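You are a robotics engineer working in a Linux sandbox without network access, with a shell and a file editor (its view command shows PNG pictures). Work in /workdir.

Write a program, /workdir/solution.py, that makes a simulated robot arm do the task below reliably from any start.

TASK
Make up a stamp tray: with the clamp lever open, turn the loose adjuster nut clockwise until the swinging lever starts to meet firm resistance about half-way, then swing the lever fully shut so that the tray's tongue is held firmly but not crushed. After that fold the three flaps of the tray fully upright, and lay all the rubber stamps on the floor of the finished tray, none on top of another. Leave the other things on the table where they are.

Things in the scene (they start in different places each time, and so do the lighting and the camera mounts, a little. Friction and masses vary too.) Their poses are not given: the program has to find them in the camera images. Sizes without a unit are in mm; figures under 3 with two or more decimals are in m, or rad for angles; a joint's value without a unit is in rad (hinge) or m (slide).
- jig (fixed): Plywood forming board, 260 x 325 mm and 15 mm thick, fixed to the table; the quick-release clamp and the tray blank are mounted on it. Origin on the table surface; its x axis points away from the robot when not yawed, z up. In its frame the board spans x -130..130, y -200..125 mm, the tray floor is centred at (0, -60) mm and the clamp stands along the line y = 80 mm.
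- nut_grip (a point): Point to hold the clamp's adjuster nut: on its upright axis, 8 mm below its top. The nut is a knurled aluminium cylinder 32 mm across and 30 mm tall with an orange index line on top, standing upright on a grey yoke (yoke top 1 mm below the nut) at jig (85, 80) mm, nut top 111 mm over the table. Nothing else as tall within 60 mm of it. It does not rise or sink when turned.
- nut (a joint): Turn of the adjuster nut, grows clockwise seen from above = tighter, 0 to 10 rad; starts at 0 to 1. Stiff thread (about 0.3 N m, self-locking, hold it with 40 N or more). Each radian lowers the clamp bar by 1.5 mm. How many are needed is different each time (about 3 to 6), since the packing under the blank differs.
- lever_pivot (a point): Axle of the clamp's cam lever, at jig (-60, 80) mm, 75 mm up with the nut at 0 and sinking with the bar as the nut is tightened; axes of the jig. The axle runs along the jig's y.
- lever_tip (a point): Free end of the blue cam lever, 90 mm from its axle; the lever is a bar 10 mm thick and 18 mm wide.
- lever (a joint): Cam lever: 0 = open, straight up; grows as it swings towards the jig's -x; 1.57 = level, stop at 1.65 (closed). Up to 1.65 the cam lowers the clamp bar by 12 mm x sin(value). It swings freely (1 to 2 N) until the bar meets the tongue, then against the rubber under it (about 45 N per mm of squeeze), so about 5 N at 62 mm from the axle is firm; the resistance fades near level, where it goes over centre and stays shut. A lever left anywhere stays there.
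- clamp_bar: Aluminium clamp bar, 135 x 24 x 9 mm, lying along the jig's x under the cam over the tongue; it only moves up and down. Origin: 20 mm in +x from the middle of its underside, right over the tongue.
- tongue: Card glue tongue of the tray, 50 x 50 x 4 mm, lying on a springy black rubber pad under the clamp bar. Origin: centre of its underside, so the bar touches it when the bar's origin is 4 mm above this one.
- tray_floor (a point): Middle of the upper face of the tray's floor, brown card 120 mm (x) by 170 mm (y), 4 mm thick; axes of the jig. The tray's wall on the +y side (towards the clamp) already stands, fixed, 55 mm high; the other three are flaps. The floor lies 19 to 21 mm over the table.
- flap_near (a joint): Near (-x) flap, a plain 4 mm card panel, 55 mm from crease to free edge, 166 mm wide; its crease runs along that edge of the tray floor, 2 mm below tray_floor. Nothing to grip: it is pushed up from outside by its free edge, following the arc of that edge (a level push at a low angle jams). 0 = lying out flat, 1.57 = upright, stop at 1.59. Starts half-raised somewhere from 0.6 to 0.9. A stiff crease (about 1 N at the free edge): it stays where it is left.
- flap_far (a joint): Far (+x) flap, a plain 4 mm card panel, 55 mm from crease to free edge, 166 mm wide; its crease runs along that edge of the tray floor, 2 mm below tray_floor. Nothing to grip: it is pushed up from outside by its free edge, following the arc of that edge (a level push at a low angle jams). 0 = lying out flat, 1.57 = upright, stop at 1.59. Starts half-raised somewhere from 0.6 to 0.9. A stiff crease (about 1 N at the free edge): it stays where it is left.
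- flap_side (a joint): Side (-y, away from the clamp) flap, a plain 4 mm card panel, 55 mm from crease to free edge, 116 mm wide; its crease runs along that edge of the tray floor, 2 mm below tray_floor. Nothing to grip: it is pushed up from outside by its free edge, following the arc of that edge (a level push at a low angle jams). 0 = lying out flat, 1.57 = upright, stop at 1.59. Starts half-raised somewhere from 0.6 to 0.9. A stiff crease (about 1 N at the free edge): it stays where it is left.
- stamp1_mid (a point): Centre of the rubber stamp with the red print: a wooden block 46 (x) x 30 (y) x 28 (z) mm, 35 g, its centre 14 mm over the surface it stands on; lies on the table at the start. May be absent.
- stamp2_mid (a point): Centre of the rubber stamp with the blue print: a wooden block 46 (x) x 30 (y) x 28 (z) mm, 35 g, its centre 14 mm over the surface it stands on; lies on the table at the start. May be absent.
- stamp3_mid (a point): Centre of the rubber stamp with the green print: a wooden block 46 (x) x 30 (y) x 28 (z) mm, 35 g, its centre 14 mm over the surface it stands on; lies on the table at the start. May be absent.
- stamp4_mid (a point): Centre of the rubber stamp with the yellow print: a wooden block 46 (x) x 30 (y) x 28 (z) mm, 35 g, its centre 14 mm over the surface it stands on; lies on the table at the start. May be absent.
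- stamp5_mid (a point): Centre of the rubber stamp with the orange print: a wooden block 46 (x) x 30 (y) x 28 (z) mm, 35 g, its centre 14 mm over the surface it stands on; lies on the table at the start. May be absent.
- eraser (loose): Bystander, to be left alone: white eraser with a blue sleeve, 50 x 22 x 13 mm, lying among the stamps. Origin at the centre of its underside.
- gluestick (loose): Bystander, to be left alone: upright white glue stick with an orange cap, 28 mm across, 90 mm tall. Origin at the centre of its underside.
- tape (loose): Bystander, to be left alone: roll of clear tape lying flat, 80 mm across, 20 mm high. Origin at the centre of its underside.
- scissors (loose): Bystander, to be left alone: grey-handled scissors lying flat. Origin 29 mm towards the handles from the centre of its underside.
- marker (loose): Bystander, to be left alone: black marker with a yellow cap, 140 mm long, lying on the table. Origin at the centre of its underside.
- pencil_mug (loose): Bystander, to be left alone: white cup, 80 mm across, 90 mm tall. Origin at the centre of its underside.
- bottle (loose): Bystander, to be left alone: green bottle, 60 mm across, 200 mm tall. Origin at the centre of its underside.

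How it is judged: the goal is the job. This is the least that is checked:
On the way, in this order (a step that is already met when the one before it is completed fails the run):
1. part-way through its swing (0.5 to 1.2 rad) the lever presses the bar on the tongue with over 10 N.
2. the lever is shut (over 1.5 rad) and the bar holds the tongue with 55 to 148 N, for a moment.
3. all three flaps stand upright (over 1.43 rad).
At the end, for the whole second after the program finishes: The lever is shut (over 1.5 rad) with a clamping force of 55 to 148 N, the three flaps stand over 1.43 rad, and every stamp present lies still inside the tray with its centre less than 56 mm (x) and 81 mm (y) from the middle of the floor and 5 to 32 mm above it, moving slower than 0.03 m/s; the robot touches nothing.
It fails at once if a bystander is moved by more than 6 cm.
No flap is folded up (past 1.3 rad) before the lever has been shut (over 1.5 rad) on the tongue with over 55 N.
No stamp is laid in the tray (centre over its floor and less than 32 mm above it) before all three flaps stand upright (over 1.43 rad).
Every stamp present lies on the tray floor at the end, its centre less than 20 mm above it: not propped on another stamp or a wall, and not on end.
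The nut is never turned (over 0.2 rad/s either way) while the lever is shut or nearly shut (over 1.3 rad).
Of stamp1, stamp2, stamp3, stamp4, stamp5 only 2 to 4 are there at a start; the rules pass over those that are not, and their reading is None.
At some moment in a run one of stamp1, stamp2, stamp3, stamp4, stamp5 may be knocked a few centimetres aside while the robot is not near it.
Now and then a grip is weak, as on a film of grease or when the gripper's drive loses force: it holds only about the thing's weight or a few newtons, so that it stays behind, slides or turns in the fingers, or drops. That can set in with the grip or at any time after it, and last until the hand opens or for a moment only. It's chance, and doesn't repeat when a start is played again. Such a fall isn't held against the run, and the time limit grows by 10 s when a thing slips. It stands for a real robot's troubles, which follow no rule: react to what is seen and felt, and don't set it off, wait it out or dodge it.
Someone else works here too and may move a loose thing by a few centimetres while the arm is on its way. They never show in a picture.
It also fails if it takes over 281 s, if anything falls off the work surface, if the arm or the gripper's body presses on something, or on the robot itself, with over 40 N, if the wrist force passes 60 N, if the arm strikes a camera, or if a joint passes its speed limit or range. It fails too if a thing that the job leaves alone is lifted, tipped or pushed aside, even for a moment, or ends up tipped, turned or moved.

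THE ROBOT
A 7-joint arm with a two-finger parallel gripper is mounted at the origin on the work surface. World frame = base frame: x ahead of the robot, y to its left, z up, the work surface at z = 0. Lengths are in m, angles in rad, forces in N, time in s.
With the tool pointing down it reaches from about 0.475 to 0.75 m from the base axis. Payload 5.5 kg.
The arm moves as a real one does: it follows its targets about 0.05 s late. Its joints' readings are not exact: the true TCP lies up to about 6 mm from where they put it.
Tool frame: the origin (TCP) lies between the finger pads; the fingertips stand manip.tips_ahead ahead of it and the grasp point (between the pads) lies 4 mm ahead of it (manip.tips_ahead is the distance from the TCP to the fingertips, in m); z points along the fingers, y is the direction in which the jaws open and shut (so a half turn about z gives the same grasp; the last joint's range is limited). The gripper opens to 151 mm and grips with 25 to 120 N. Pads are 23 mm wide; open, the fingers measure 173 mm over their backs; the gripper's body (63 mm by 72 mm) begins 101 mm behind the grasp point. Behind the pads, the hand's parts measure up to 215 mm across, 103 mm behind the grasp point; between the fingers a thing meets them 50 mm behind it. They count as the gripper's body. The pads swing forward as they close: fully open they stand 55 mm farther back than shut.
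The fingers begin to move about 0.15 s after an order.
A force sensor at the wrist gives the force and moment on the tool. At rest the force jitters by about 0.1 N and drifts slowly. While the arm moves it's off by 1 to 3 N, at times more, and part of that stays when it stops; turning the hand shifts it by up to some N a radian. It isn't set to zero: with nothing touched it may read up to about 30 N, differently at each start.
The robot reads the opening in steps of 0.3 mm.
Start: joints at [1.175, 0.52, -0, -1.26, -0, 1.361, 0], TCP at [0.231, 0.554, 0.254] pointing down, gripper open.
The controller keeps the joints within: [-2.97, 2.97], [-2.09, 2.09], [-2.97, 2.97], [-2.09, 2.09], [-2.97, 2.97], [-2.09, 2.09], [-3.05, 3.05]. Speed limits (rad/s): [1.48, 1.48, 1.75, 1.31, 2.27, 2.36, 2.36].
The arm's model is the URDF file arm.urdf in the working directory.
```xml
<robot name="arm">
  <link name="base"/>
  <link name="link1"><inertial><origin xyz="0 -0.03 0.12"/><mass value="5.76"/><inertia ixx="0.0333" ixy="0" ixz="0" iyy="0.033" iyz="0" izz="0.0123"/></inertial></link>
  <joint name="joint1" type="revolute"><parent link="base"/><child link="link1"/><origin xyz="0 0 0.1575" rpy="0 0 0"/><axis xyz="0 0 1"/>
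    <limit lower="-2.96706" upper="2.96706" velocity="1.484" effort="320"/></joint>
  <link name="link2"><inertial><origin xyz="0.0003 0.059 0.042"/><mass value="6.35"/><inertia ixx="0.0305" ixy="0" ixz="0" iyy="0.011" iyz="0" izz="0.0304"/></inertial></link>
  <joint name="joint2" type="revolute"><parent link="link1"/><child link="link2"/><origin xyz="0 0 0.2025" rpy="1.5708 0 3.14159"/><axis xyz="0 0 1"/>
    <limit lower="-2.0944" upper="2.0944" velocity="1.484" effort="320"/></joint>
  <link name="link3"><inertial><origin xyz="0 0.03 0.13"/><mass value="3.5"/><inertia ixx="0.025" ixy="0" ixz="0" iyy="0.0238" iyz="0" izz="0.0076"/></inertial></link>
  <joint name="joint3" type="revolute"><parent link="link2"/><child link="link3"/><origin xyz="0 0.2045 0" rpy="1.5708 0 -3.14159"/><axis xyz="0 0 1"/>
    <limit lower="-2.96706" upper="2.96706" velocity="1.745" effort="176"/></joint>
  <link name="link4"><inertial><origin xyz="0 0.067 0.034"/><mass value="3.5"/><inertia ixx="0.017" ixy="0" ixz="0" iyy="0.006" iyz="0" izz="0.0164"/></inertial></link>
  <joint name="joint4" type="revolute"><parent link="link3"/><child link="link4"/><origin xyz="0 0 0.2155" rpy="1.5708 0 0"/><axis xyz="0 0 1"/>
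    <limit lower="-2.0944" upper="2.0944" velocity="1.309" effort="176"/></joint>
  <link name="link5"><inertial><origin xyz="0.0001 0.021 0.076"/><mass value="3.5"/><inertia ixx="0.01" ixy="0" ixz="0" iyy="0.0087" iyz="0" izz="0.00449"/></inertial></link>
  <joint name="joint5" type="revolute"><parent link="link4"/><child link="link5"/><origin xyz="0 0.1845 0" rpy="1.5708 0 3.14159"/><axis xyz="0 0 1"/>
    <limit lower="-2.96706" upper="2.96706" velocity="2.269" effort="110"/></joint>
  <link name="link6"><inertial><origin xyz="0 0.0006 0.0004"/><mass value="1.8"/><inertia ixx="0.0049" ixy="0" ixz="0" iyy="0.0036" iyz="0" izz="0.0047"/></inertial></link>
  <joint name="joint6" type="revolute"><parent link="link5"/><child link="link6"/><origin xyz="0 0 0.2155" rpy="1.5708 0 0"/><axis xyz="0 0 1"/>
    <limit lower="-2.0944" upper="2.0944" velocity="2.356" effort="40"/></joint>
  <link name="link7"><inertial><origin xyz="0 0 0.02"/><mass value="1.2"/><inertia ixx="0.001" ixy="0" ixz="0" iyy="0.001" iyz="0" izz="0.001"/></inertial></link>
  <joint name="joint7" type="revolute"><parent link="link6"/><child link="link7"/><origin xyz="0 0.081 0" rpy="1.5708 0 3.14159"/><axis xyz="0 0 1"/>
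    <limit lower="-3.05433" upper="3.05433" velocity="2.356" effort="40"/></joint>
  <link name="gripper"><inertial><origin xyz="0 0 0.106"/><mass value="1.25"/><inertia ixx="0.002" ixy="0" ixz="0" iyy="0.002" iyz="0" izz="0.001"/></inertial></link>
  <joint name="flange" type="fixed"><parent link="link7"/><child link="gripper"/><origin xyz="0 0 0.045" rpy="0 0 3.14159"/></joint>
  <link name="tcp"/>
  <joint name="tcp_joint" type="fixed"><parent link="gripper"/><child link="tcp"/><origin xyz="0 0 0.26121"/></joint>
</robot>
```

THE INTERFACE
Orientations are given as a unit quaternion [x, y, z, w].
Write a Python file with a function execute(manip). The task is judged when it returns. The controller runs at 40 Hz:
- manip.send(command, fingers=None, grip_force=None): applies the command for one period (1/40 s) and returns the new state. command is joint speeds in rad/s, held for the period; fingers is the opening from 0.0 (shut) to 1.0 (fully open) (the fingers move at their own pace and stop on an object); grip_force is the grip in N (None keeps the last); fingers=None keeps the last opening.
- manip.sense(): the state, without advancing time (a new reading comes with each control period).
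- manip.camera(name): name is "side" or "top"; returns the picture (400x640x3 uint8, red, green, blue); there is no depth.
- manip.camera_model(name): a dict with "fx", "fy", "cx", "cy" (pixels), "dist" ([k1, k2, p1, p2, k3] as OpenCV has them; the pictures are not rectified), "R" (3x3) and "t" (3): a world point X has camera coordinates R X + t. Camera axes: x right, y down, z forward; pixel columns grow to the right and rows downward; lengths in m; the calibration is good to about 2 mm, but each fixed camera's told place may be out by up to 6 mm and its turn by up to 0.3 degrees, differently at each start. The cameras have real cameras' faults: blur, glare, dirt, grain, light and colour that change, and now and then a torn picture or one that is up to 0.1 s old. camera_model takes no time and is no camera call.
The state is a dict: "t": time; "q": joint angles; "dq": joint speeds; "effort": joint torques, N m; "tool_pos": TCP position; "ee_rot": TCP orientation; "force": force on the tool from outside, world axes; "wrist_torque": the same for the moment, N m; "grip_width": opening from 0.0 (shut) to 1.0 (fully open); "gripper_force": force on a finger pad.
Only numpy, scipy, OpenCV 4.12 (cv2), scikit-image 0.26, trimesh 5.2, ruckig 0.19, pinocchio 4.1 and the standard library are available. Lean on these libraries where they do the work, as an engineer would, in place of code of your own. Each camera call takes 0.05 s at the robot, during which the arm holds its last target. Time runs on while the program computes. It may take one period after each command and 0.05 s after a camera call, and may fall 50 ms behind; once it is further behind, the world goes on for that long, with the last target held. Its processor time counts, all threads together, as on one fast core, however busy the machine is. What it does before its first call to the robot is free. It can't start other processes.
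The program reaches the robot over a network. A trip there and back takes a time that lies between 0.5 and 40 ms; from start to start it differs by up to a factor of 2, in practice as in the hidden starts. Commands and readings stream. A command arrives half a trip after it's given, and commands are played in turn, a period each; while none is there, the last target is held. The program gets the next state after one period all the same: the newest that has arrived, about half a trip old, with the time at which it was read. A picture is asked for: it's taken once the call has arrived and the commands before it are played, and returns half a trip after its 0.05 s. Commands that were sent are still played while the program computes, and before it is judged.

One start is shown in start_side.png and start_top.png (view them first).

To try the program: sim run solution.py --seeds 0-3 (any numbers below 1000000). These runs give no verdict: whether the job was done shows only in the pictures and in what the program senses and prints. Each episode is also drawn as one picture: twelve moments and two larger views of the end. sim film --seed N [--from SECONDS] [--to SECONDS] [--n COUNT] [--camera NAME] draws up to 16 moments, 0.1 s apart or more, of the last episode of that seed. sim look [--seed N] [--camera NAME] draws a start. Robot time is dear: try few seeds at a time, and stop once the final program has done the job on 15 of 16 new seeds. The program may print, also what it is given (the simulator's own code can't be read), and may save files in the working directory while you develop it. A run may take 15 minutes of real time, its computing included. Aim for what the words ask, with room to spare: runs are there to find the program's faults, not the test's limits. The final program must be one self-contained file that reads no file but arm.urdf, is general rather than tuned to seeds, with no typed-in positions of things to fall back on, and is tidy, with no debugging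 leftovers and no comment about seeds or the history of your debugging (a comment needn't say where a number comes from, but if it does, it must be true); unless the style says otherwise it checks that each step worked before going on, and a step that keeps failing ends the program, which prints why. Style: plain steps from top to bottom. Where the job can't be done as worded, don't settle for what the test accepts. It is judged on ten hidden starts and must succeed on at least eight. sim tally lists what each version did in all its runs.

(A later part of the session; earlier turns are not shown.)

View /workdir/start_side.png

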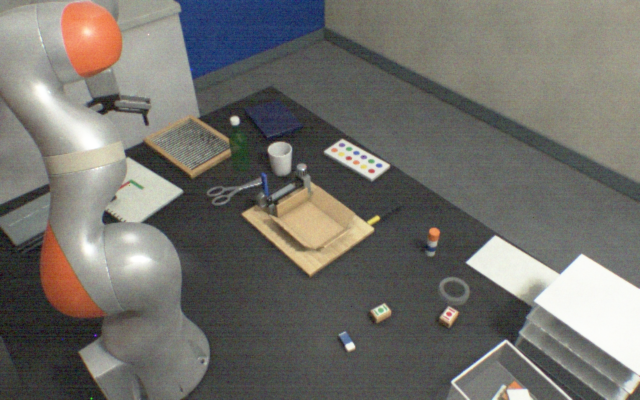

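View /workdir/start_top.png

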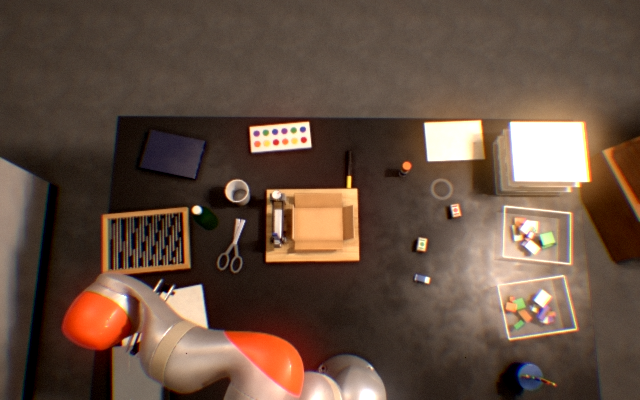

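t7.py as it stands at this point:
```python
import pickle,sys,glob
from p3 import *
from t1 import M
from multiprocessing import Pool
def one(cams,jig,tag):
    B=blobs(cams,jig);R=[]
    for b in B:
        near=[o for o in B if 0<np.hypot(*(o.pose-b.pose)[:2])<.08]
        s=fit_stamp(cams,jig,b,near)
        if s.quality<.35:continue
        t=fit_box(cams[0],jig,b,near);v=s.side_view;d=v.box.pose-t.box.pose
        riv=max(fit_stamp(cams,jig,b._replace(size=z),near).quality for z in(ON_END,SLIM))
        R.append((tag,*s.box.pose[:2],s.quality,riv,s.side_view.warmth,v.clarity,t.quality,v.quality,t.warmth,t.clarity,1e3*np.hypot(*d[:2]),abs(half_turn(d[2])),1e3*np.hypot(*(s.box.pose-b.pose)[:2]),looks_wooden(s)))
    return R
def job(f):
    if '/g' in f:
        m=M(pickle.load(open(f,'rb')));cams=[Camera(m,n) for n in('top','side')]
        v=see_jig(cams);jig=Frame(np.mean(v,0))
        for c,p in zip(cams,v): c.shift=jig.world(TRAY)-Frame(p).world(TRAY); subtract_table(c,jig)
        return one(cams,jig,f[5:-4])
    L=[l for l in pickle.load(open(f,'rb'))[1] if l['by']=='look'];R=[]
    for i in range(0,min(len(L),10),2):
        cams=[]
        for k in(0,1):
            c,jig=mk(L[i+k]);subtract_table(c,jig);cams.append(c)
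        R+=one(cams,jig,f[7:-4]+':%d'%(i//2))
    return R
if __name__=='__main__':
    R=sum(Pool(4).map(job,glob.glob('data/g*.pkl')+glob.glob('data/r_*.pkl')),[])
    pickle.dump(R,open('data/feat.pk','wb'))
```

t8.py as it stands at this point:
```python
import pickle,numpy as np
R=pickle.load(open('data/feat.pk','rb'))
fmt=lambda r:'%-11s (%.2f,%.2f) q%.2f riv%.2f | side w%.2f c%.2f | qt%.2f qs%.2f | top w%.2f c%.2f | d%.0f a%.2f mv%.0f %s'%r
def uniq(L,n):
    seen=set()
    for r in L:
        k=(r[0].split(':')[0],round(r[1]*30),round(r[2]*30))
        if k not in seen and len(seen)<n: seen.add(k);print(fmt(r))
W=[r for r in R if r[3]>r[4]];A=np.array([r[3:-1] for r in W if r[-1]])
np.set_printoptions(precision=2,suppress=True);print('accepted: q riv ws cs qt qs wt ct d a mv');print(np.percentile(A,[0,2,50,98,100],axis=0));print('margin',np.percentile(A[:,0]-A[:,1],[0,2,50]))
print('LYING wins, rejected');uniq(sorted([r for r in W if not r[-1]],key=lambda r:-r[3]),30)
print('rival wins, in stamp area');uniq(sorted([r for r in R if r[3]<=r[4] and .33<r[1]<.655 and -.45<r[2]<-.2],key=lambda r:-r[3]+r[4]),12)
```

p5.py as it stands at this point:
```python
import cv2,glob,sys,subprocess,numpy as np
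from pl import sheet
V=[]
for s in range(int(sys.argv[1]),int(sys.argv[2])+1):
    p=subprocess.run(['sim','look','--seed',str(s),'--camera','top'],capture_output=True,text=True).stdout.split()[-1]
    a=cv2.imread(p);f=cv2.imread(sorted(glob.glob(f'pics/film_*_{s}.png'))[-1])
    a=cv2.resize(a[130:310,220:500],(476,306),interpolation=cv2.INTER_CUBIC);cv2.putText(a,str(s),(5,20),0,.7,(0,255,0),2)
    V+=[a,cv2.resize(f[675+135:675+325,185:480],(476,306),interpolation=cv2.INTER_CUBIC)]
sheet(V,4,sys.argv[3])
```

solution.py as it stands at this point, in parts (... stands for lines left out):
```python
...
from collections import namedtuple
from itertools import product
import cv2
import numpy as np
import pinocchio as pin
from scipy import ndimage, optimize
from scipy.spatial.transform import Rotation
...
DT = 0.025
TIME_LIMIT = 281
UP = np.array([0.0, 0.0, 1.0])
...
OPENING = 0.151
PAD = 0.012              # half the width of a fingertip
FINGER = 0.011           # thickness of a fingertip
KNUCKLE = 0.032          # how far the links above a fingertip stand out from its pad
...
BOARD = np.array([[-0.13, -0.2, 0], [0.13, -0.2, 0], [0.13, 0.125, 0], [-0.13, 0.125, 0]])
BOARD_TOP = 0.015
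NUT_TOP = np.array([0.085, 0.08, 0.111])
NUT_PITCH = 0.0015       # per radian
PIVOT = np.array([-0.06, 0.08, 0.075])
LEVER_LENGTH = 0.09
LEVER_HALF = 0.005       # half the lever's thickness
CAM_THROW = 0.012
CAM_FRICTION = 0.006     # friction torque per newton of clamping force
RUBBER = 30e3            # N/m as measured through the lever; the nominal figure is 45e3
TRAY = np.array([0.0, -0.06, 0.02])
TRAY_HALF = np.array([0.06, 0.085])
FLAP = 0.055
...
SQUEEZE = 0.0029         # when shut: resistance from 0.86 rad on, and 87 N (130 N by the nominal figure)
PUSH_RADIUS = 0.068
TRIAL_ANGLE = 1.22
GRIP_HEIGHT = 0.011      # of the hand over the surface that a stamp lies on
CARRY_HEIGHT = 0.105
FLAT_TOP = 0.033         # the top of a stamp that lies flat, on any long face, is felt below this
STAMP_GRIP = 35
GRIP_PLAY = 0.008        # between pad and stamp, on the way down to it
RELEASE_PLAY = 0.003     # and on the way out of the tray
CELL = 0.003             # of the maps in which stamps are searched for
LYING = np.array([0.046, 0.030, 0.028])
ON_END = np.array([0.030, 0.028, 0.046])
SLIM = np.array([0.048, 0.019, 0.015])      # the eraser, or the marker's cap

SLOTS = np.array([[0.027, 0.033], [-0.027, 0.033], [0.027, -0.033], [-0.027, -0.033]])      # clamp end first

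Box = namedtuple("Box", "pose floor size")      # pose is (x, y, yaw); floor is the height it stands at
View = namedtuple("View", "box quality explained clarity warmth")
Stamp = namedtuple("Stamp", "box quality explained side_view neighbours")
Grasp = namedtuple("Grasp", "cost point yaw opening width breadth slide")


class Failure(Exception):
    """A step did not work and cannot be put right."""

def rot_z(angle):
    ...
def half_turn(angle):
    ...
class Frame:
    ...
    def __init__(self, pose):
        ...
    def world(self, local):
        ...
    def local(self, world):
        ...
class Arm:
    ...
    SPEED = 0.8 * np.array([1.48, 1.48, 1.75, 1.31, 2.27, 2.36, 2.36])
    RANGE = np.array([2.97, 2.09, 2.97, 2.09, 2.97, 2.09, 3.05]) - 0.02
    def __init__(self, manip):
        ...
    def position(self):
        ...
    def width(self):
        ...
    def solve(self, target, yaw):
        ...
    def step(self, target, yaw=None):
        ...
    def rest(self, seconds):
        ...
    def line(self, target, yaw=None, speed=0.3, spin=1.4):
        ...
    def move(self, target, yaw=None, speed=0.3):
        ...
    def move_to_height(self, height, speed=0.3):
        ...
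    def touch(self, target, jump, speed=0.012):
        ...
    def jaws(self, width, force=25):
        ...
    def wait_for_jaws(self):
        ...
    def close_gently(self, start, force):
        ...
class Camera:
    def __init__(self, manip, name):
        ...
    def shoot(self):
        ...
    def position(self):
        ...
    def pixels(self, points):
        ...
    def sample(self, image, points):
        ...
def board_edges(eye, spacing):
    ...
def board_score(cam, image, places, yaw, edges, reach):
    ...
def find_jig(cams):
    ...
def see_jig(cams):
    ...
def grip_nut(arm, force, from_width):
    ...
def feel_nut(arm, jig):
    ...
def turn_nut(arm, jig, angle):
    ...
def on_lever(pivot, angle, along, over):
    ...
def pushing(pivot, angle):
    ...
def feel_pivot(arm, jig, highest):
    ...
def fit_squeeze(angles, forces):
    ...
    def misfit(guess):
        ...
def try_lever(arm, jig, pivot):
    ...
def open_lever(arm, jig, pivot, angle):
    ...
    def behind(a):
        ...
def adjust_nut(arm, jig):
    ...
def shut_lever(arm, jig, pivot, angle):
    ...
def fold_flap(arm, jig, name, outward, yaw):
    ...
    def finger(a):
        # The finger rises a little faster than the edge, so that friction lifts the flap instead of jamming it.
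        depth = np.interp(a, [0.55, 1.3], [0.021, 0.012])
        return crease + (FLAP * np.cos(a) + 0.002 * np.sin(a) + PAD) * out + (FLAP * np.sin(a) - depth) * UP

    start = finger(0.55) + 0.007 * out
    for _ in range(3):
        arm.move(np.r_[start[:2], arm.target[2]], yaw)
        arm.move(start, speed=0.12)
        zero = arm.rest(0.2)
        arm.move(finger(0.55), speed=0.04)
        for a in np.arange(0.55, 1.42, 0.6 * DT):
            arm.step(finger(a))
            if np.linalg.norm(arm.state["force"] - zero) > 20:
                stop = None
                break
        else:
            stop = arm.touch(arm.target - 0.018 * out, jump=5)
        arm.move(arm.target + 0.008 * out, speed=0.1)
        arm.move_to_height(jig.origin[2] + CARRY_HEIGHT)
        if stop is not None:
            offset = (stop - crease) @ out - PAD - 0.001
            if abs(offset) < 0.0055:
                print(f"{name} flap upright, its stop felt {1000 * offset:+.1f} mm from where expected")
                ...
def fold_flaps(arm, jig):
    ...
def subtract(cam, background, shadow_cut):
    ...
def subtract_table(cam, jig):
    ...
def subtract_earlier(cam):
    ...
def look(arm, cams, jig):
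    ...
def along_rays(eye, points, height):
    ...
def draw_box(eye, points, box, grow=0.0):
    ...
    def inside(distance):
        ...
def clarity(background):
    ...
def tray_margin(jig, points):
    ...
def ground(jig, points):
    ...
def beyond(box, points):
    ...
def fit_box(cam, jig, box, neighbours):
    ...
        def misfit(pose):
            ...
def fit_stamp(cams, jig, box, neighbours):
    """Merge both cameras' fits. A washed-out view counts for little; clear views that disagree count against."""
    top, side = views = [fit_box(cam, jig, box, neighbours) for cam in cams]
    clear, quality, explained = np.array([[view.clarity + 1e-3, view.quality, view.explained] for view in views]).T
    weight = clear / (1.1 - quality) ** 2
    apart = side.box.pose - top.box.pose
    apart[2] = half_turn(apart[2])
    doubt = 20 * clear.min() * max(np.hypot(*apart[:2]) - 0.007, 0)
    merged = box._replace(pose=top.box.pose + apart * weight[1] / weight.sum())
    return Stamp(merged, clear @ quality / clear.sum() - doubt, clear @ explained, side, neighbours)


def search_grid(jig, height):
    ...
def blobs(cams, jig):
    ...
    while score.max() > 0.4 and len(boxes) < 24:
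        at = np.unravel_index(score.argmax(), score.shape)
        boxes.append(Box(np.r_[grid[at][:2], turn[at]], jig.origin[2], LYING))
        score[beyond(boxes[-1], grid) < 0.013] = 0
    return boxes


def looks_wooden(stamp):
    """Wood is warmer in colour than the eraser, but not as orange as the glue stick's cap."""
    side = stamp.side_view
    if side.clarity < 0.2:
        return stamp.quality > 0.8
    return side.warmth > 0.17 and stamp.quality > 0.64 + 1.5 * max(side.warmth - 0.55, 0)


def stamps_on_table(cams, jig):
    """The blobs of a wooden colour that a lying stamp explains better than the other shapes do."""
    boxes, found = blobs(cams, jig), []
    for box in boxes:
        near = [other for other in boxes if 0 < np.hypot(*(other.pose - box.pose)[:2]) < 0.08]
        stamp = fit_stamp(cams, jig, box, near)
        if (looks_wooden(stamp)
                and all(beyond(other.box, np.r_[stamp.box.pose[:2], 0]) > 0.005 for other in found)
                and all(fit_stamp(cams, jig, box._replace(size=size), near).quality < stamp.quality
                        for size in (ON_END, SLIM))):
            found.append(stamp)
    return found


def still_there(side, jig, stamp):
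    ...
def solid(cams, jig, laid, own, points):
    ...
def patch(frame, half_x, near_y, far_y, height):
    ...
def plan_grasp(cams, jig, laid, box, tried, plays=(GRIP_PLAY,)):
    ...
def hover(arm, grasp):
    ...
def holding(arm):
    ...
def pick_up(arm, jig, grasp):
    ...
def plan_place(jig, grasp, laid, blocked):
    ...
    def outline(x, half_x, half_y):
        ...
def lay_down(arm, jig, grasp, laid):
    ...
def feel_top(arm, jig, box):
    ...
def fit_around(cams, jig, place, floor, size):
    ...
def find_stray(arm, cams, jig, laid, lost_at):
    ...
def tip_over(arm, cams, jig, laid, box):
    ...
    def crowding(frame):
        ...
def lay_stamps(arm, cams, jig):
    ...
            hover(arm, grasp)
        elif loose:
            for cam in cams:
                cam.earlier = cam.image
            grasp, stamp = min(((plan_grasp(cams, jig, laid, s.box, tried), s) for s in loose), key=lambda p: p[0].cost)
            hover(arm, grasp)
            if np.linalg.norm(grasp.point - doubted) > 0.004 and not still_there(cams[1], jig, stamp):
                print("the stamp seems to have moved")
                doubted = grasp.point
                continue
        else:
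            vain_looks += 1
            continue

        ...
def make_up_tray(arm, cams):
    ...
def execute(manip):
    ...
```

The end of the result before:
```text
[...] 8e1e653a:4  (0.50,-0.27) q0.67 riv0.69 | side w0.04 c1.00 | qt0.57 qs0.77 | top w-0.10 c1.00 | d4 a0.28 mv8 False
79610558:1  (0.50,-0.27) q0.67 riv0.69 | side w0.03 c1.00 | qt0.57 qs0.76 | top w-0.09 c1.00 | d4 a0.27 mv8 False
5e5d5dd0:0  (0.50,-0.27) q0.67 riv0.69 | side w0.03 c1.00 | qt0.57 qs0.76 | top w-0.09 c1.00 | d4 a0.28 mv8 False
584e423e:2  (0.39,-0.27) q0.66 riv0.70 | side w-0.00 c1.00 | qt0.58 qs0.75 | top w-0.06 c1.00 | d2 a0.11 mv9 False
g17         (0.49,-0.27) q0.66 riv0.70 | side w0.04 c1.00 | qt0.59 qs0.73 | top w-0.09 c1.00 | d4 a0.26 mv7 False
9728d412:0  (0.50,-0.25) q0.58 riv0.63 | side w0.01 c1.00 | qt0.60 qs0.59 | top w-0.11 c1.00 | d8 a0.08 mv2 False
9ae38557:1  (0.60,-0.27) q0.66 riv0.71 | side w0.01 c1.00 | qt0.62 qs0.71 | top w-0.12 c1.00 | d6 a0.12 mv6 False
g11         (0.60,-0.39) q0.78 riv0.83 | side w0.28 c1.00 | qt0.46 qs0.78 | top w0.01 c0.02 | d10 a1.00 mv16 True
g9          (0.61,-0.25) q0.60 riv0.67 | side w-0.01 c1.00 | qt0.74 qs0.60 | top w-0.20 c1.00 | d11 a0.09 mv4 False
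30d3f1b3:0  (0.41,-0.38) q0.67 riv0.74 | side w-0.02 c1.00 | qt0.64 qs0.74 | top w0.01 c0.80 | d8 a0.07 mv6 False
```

```bash
cd /workdir; python - <<'E'
s=open('solution.py').read()
def rep(a,b):
    global s
    assert a in s,a
    s=s.replace(a,b)
i=s.index("def looks_wooden");j=s.index("def stamps_on_table")
s=s[:i]+'''def looks_wooden(stamp):
    """The shape fits, well in one view at least, and the colour is that of wood.

    Wood is warmer than the eraser, though glare can hide that from one camera, and less so than the glue stick's cap.
    """
    top, side = stamp.top_view, stamp.side_view
    least = 0.8 if side.clarity < 0.2 else 0.62 + 1.5 * max(side.warmth - 0.55, 0)
    return stamp.quality > least and max(top.quality, side.quality) > 0.76 and max(top.warmth, side.warmth) > 0.15


'''+s[j:]
rep("explained side_view neighbours","explained top_view side_view neighbours")
rep("clear @ explained, side, neighbours","clear @ explained, top, side, neighbours")
open('solution.py','w').write(s)
E
OMP_NUM_THREADS=1 python t7.py; python t8.py | head -14; python - <<'E'
import pickle
R=[r for r in pickle.load(open('/workdir/data/feat.pk','rb')) if r[3]>r[4] and r[-1]]
print('accepted outside stamp patch:',[(r[0],round(r[1],2),round(r[2],2)) for r in R if not(.33<r[1]<.68 and -.45<r[2]<-.2)])
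print('least best-view quality',sorted(round(max(r[7],r[8]),2) for r in R)[:5],'least warmth',sorted(round(float(max(r[5],r[9])),2) for r in R)[:5])
E
awk 'length>120' solution.py; md5sum solution.py; sim run solution.py --seeds 21,207 | grep -v -e drawn -e 'flap upright'
```

```text
accepted: q riv ws cs qt qs wt ct d a mv
[[ 0.69  0.48  0.07  0.45  0.47  0.5  -0.12  0.08  0.08  0.    0.18]
 [ 0.73  0.54  0.08  0.72  0.64  0.51 -0.02  0.87  0.57  0.    0.4 ]
 [ 0.88  0.7   0.42  1.    0.87  0.91  0.38  1.    1.96  0.02  2.06]
 [ 0.93  0.78  0.53  1.    0.93  0.94  0.65  1.    4.69  0.11  4.56]
 [ 0.94  0.83  0.6   1.    0.94  0.95  0.96  1.    8.55  0.23  5.98]]
margin [0.02 0.1  0.18]
LYING wins, rejected
g9          (0.30,-0.51) q0.77 riv0.47 | side w0.00 c0.00 | qt0.77 qs0.00 | top w-0.19 c1.00 | d14 a1.44 mv14 False
g9          (0.47,-0.53) q0.67 riv0.61 | side w0.00 c0.00 | qt0.67 qs0.00 | top w-0.06 c1.00 | d9 a0.01 mv9 False
8c798ea8:1  (0.47,-0.54) q0.67 riv0.48 | side w0.00 c0.00 | qt0.67 qs0.00 | top w0.04 c1.00 | d16 a0.01 mv16 False
7bab617c:1  (0.47,-0.54) q0.67 riv0.49 | side w0.00 c0.00 | qt0.67 qs0.00 | top w0.03 c1.00 | d16 a0.01 mv16 False
569f4dfc:0  (0.47,-0.54) q0.66 riv0.49 | side w0.00 c0.00 | qt0.66 qs0.00 | top w0.03 c1.00 | d17 a0.02 mv17 False
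9728d412:0  (0.47,-0.53) q0.66 riv0.64 | side w0.00 c0.00 | qt0.66 qs0.00 | top w0.03 c1.00 | d12 a0.01 mv12 False
accepted outside stamp patch: [('79610558:0', np.float64(0.33), np.float64(-0.37)), ('79610558:3', np.float64(0.51), np.float64(-0.13)), ('8c798ea8:1', np.float64(0.4), np.float64(-0.09)), ('63307ce8:0', np.float64(0.39), np.float64(-0.2)), ('63307ce8:1', np.float64(0.39), np.float64(-0.2)), ('63307ce8:1', np.float64(0.65), np.float64(-0.11)), ('63307ce8:2', np.float64(0.39), np.float64(-0.2)), ('63307ce8:3', np.float64(0.39), np.float64(-0.2)), ('63307ce8:4', np.float64(0.39), np.float64(-0.2)), ('5e5d5dd0:0', np.float64(0.33), np.float64(-0.37)), ('8e1e653a:0', np.float64(0.33), np.float64(-0.37))]
least best-view quality [np.float64(0.81), np.float64(0.84), np.float64(0.84), np.float64(0.85), np.float64(0.86)] least warmth [0.26, 0.28, 0.3, 0.3, 0.3]
0f4c0b0ef76e004f65a1e4f076779b5b  solution.py
seed 21: ran (155.16 s, 4.53 s of it while the program computed)
  peaks (forces smoothed over 0.04 s; joint_speed as a share of its limit): {'wrist_N': 23.91, 'joint_speed': 0.78}; upsets: ['stamp1 knocked at 41.8 s']
  printed:
    nut at about 2.66 rad: resistance from 1.13 rad on, for about 34 N when shut
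    nut at about 3.79 rad: resistance from 0.87 rad on, for about 85 N when shut
    lever shut, its stop felt 1.2 mm above the axle
    0 in the tray, 4 on the table
    1 in the tray, 3 on the table
    2 in the tray, 2 on the table
    3 in the tray, 1 on the table
    4 in the tray, 0 on the table
    the tray is made up
seed 207: ran (154.07 s, 3.82 s of it while the program computed)
  peaks (forces smoothed over 0.04 s; joint_speed as a share of its limit): {'wrist_N': 23.66, 'joint_speed': 0.78}; upsets: ['stamp3 knocked at 46.0 s', 'stamp1 was moved 16 mm at 73.2 s']
  printed:
    nut at about 2.88 rad: resistance from 0.96 rad on, for about 65 N when shut
    nut at about 3.38 rad: resistance from 0.87 rad on, for about 86 N when shut
    lever shut, its stop felt 1.3 mm above the axle
    0 in the tray, 4 on the table
    1 in the tray, 3 on the table
    2 in the tray, 2 on the table
    3 in the tray, 1 on the table
    4 in the tray, 0 on the table
    the tray is made up
2 run
```

```bash
cd /workdir; sim run solution.py --seeds 300-307 > f3.txt; grep -v -e 'in the tray, ' -e drawn -e 'flap upright' -e printed f3.txt | sed 's/peaks (forces.*limit)://'; python p5.py 300 307 pics/e.png
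```

View /workdir/pics/e.png

```text
seed 300: ran (167.39 s, 3.5 s of it while the program computed)
   {'wrist_N': 22.76, 'joint_speed': 0.79}; upsets: ['stamp3 was moved 15 mm at 63.5 s']
    nut at about 3.26 rad: resistance from 0.97 rad on, for about 62 N when shut
    nut at about 3.80 rad: resistance from 0.87 rad on, for about 84 N when shut
    lever shut, its stop felt 1.3 mm above the axle
    the grip is weak
    the stamp did not sit in the fingers as planned
    it lies flat in the tray
    the tray is made up
seed 301: ran (174.28 s, 3.22 s of it while the program computed)
   {'wrist_N': 21.51, 'joint_speed': 0.79}; upsets: ['stamp1 was moved 23 mm at 81.6 s']
    nut at about 2.67 rad: the lever swings freely
    nut at about 4.17 rad: resistance from 0.91 rad on, for about 76 N when shut
    nut at about 4.33 rad: resistance from 0.86 rad on, for about 88 N when shut
    lever shut, its stop felt 1.2 mm above the axle
    the grip is weak
    the tray is made up
seed 302: ran (177.27 s, 4.45 s of it while the program computed)
   {'wrist_N': 25.71, 'joint_speed': 0.79}; upsets: ['stamp1 was moved 35 mm at 63.2 s']
    nut at about 3.28 rad: resistance from 0.90 rad on, for about 77 N when shut
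    nut at about 3.45 rad: resistance from 0.87 rad on, for about 86 N when shut
    lever shut, its stop felt 1.3 mm above the axle
    the stamp did not sit in the fingers as planned
    it lies flat in the tray
    the tray is made up
seed 303: ran (153.85 s, 3.96 s of it while the program computed)
   {'wrist_N': 25.24, 'joint_speed': 0.79}; upsets: ['stamp5 knocked at 55.2 s']
    nut at about 3.44 rad: resistance from 0.95 rad on, for about 67 N when shut
    nut at about 3.80 rad: resistance from 0.88 rad on, for about 84 N when shut
    lever shut, its stop felt 1.1 mm above the axle
    the tray is made up
seed 304: ran (175.9 s, 3.95 s of it while the program computed)
   {'wrist_N': 22.39, 'joint_speed': 0.78}
    nut at about 2.52 rad: the lever swings freely
    nut at about 4.03 rad: resistance from 0.91 rad on, for about 77 N when shut
    nut at about 4.32 rad: resistance from 0.86 rad on, for about 86 N when shut
    lever shut, its stop felt 1.3 mm above the axle
    the grip is weak
    the tray is made up
seed 305: ran (112.48 s, 1.79 s of it while the program computed)
   {'wrist_N': 22.09, 'joint_speed': 0.78}; upsets: ['stamp3 knocked at 18.1 s', 'stamp3 was moved 32 mm at 62.6 s']
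    nut at about 3.07 rad: resistance from 0.89 rad on, for about 81 N when shut
    nut at about 3.20 rad: resistance from 0.87 rad on, for about 84 N when shut
    lever shut, its stop felt 1.3 mm above the axle
    the tray is made up
seed 306: ran (152.68 s, 3.66 s of it while the program computed)
   {'wrist_N': 27.06, 'joint_speed': 0.79}; upsets: ['stamp1 was moved 31 mm at 62.4 s']
    nut at about 2.52 rad: resistance from 0.97 rad on, for about 63 N when shut
    nut at about 3.05 rad: resistance from 0.87 rad on, for about 84 N when shut
    lever shut, its stop felt 1.1 mm above the axle
    the tray is made up
seed 307: ran (153.02 s, 3.83 s of it while the program computed)
   {'wrist_N': 23.27, 'joint_speed': 0.78}
    nut at about 2.91 rad: resistance from 1.12 rad on, for about 36 N when shut
    nut at about 4.04 rad: resistance from 0.87 rad on, for about 86 N when shut
    lever shut, its stop felt 1.2 mm above the axle
    the tray is made up
8 run
```

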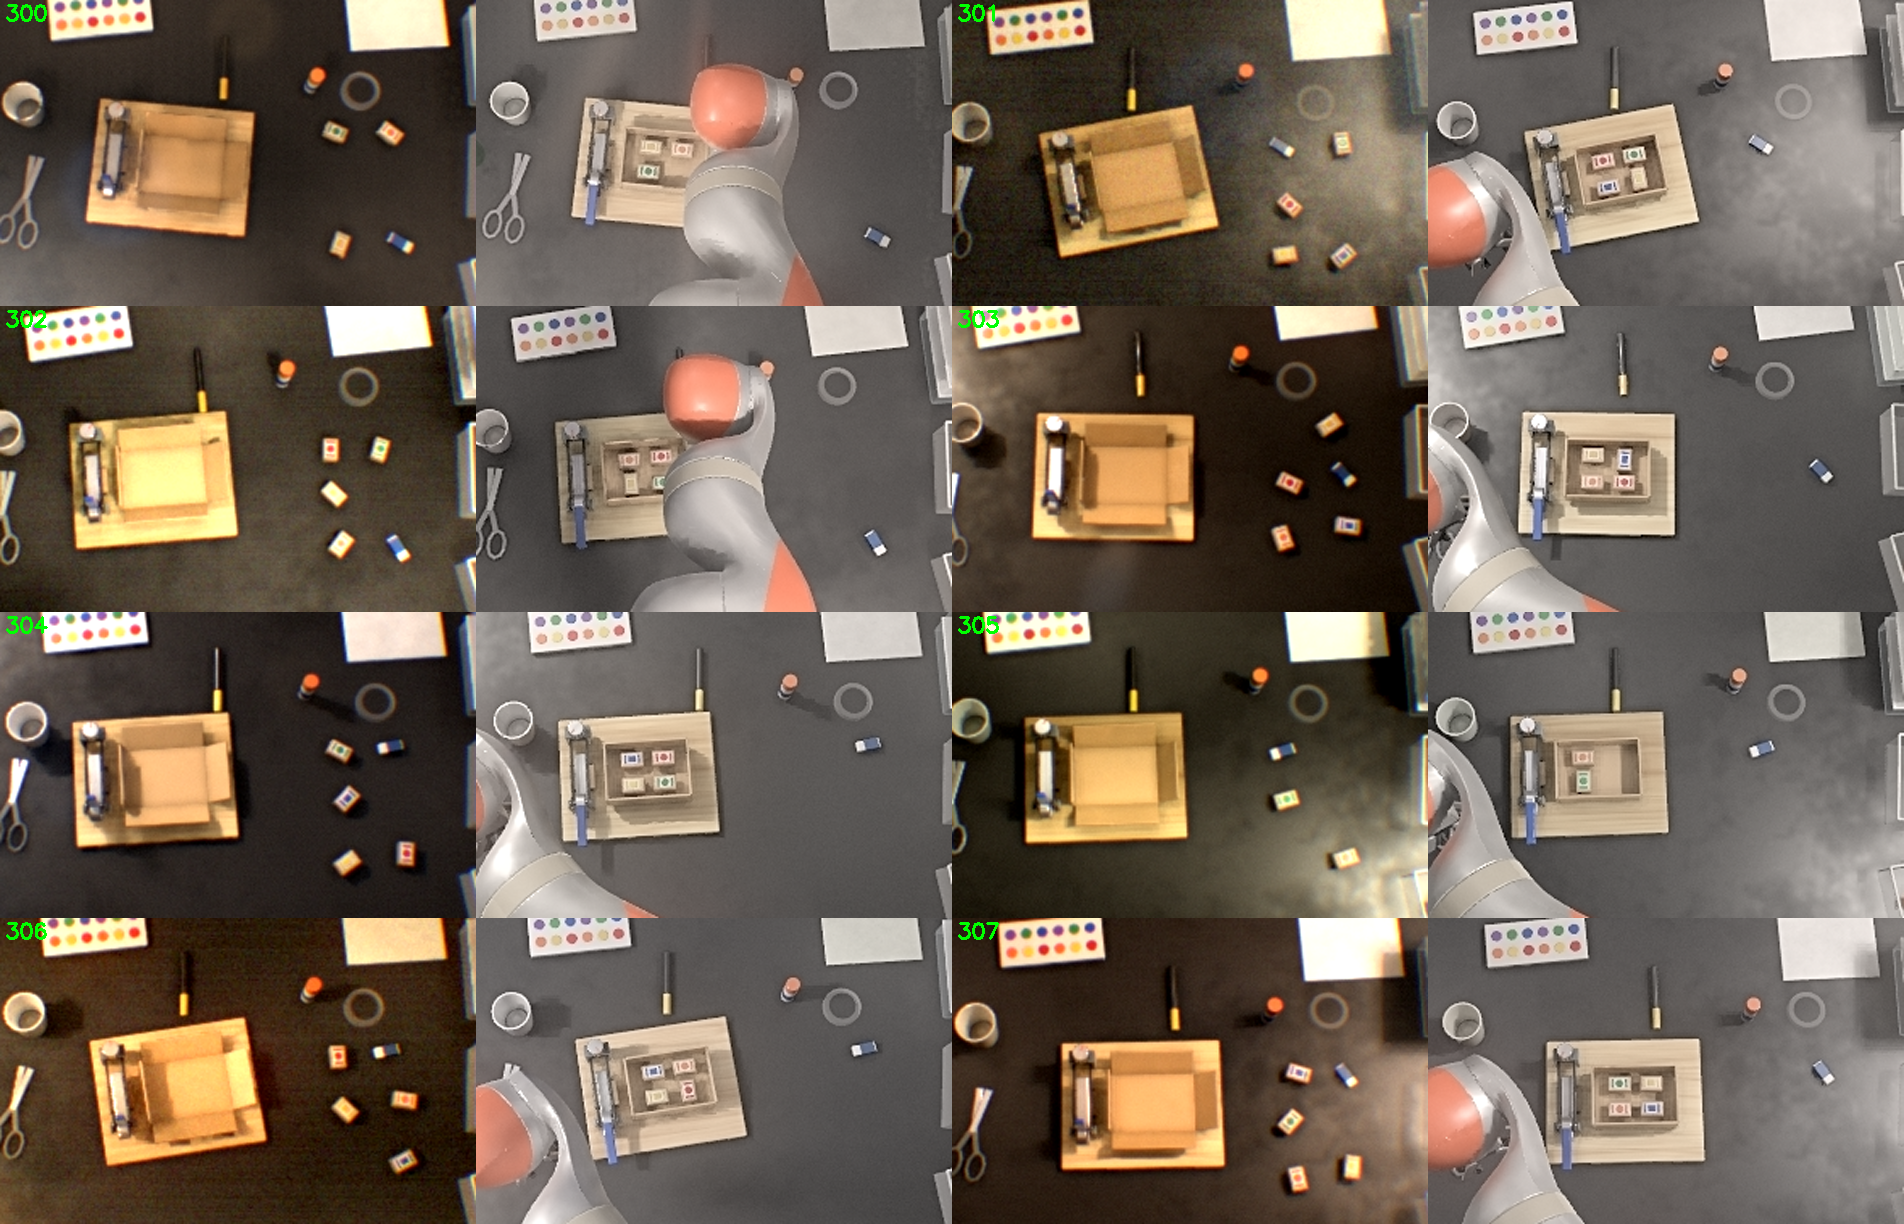

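```bash
cd /workdir; sim run solution.py --seeds 308-315 > f4.txt; grep -v -e 'in the tray, ' -e drawn -e 'flap upright' -e printed f4.txt | sed 's/peaks (forces.*limit)://'; python p5.py 308 315 pics/f.png; cat f3.txt f4.txt > all.txt; for k in 'knocked at' 'was moved' 'grip is weak' 'did not sit' 'fell' 'seems to have'; do echo "$k: $(grep -o "$k" all.txt | wc -l)"; done; grep 'flap upright' all.txt | awk '{print $7}' | sort -g | sed -n '1p;$p'; md5sum solution.py; sim tally solution.py | tail -8
```

View /workdir/pics/f.png

```text
seed 308: ran (115.4 s, 2.49 s of it while the program computed)
   {'wrist_N': 22.96, 'joint_speed': 0.79}; upsets: ['stamp1 was moved 21 mm at 45.9 s', 'stamp2 knocked at 49.0 s']
    nut at about 3.31 rad: resistance from 0.85 rad on, for about 90 N when shut
    lever shut, its stop felt 1.3 mm above the axle
    the tray is made up
seed 309: ran (118.27 s, 1.82 s of it while the program computed)
   {'wrist_N': 24.38, 'joint_speed': 0.79}; upsets: ['stamp3 knocked at 38.6 s']
    nut at about 2.91 rad: resistance from 1.05 rad on, for about 47 N when shut
    nut at about 3.81 rad: resistance from 0.86 rad on, for about 88 N when shut
    lever shut, its stop felt 1.2 mm above the axle
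    the grip is weak
    the grip is weak
    the tray is made up
seed 310: ran (115.21 s, 1.97 s of it while the program computed)
   {'wrist_N': 24.78, 'joint_speed': 0.78}
    nut at about 3.27 rad: resistance from 1.00 rad on, for about 58 N when shut
    nut at about 3.83 rad: resistance from 0.86 rad on, for about 87 N when shut
    lever shut, its stop felt 1.1 mm above the axle
    the tray is made up
seed 311: ran (113.22 s, 1.85 s of it while the program computed)
   {'wrist_N': 23.92, 'joint_speed': 0.79}; upsets: ['stamp4 knocked at 35.1 s']
    nut at about 2.69 rad: resistance from 0.96 rad on, for about 65 N when shut
    nut at about 3.19 rad: resistance from 0.86 rad on, for about 87 N when shut
    lever shut, its stop felt 1.2 mm above the axle
    the tray is made up
seed 312: ran (138.11 s, 2.11 s of it while the program computed)
   {'wrist_N': 24.16, 'joint_speed': 0.79}; upsets: ['stamp1 knocked at 20.7 s', 'stamp1 was moved 31 mm at 112.2 s']
    nut at about 3.11 rad: the lever swings freely
    nut at about 4.64 rad: resistance from 0.82 rad on, for about 97 N when shut
    nut at about 4.38 rad: resistance from 0.87 rad on, for about 85 N when shut
    lever shut, its stop felt 1.1 mm above the axle
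    the stamp seems to have moved
    the tray is made up
seed 313: ran (113.48 s, 2.03 s of it while the program computed)
   {'wrist_N': 23.35, 'joint_speed': 0.78}; upsets: ['stamp4 knocked at 52.8 s', 'stamp2 was moved 16 mm at 63.6 s']
    nut at about 3.27 rad: resistance from 1.10 rad on, for about 39 N when shut
    nut at about 4.35 rad: resistance from 0.86 rad on, for about 86 N when shut
    lever shut, its stop felt 1.3 mm above the axle
    the tray is made up
seed 314: ran (176.52 s, 3.67 s of it while the program computed)
   {'wrist_N': 20.64, 'joint_speed': 0.79}; upsets: ['stamp4 knocked at 36.4 s', 'stamp1 was moved 18 mm at 82.3 s']
    nut at about 2.87 rad: the lever swings freely
    nut at about 4.36 rad: resistance from 0.82 rad on, for about 97 N when shut
    nut at about 4.12 rad: resistance from 0.86 rad on, for about 87 N when shut
    lever shut, its stop felt 1.3 mm above the axle
    the grip is weak
    the tray is made up
seed 315: ran (96.15 s, 1.85 s of it while the program computed)
   {'wrist_N': 23.78, 'joint_speed': 0.79}; upsets: ['stamp4 knocked at 72.1 s']
    nut at about 3.30 rad: resistance from 0.88 rad on, for about 83 N when shut
    lever shut, its stop felt 1.1 mm above the axle
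    the tray is made up
8 run
knocked at: 9
was moved: 9
grip is weak: 6
did not sit: 2
fell: 0
seems to have: 1
-1.8
+2.5
0f4c0b0ef76e004f65a1e4f076779b5b  solution.py
version 6, x.py: 2 runs, on seeds 20-21; peak wrist force 21 N, highest fall 0 mm, largest shift of a thing to be left alone 0 mm
version 7, y.py: 2 runs, on seeds 8,17; peak wrist force 61 N, highest fall 48 mm, largest shift of a thing to be left alone 0 mm
version 8, y.py: 3 runs, on seeds 17,21-22; peak wrist force 28 N, highest fall 57 mm, largest shift of a thing to be left alone 0 mm
version 9, y.py: 3 runs, on seeds 17,21-22; peak wrist force 27 N, highest fall 35 mm, largest shift of a thing to be left alone 0 mm
version 10, x.py: 4 runs, on seeds 100-103; peak wrist force 23 N, highest fall 0 mm, largest shift of a thing to be left alone 0 mm
version 11, solution.py: 16 runs, on seeds 200-215; peak wrist force 26 N, highest fall 0 mm, largest shift of a thing to be left alone 0 mm
version 12, x.py: 1 runs, on seeds 207; peak wrist force 24 N, highest fall 0 mm, largest shift of a thing to be left alone 0 mm
version 13, solution.py as it stands: 18 runs, on seeds 21,207,300-315; peak wrist force 27 N, highest fall 0 mm, largest shift of a thing to be left alone 0 mm
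```

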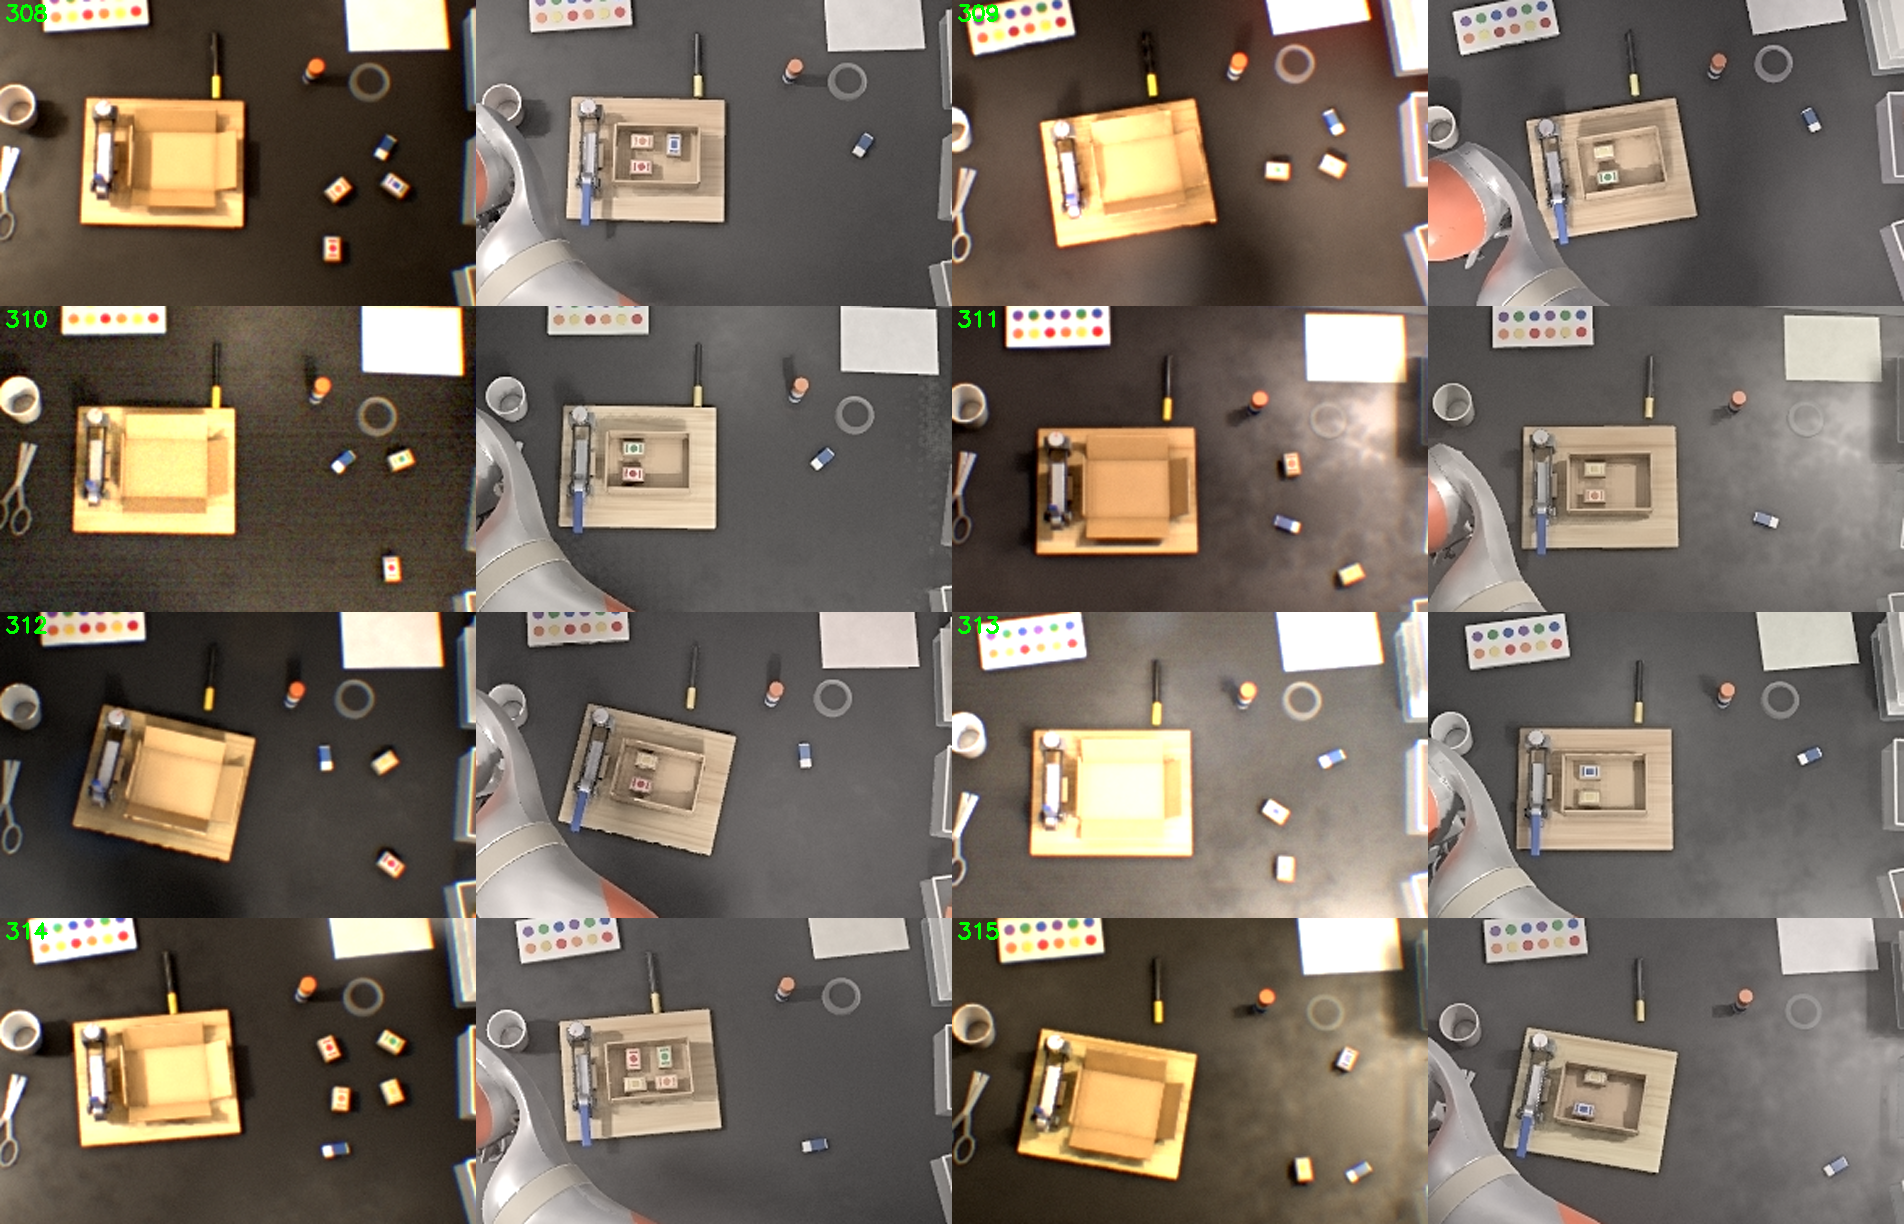

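```bash
cd /workdir; python - <<'E'
import cv2,glob,numpy as np
V=[]
for s in (315,311):
    f=cv2.imread(sorted(glob.glob(f'pics/film_*_{s}.png'))[-1])
    V.append(np.hstack([cv2.resize(f[675+180:675+310,215:365],None,fx=5,fy=5,interpolation=cv2.INTER_CUBIC),cv2.resize(f[675+185:675+315,600+215:600+365],None,fx=5,fy=5,interpolation=cv2.INTER_CUBIC)]))
cv2.imwrite('pics/g.png',np.vstack(V))
E
mkdir -p dev; mv base.py clamp.py vis.py e?.py t?.py p?.py v?.py x.py y.py grab.py drops.py harness.py *.txt data dev/; rm -rf __pycache__; ls; grep -n -i -e seed -e debug -e pickle -e 'open(' solution.py; md5sum solution.py
```

View /workdir/pics/g.png

```text
arm.urdf
dev
pics
solution.py
start_side.png
start_top.png
0f4c0b0ef76e004f65a1e4f076779b5b  solution.py
```

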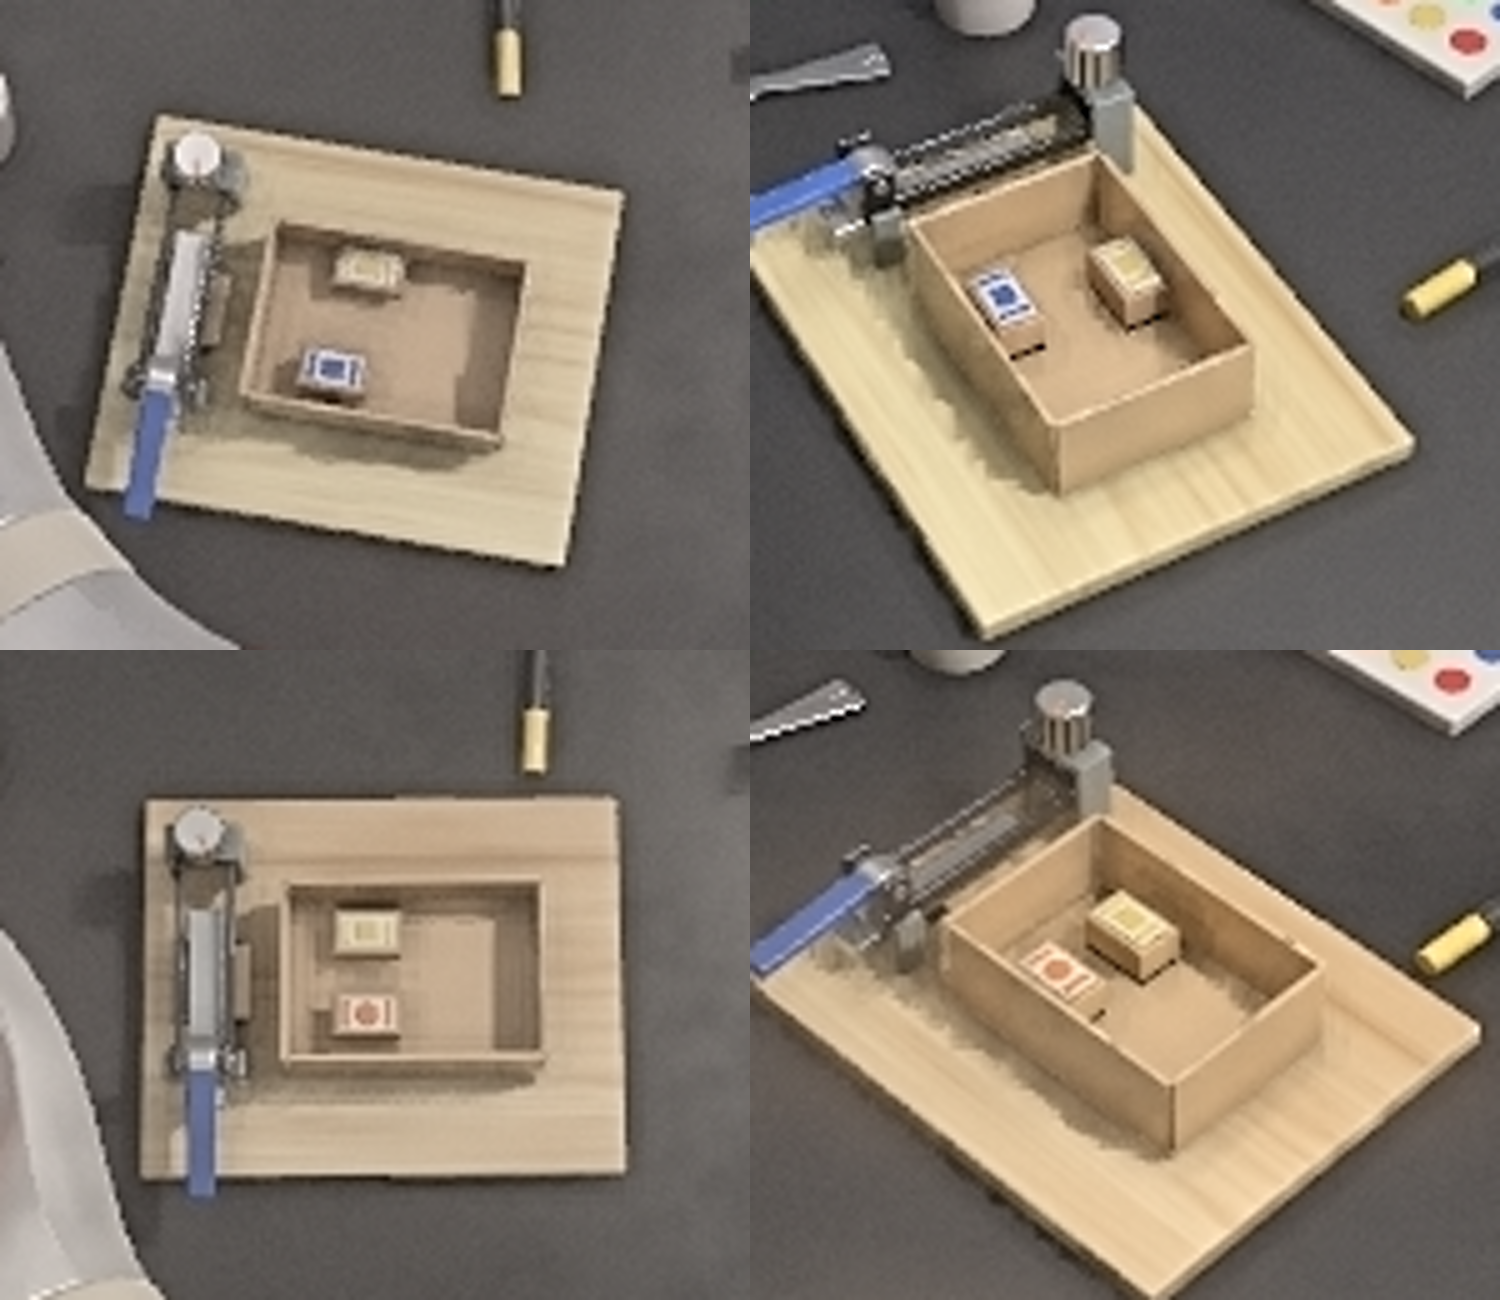

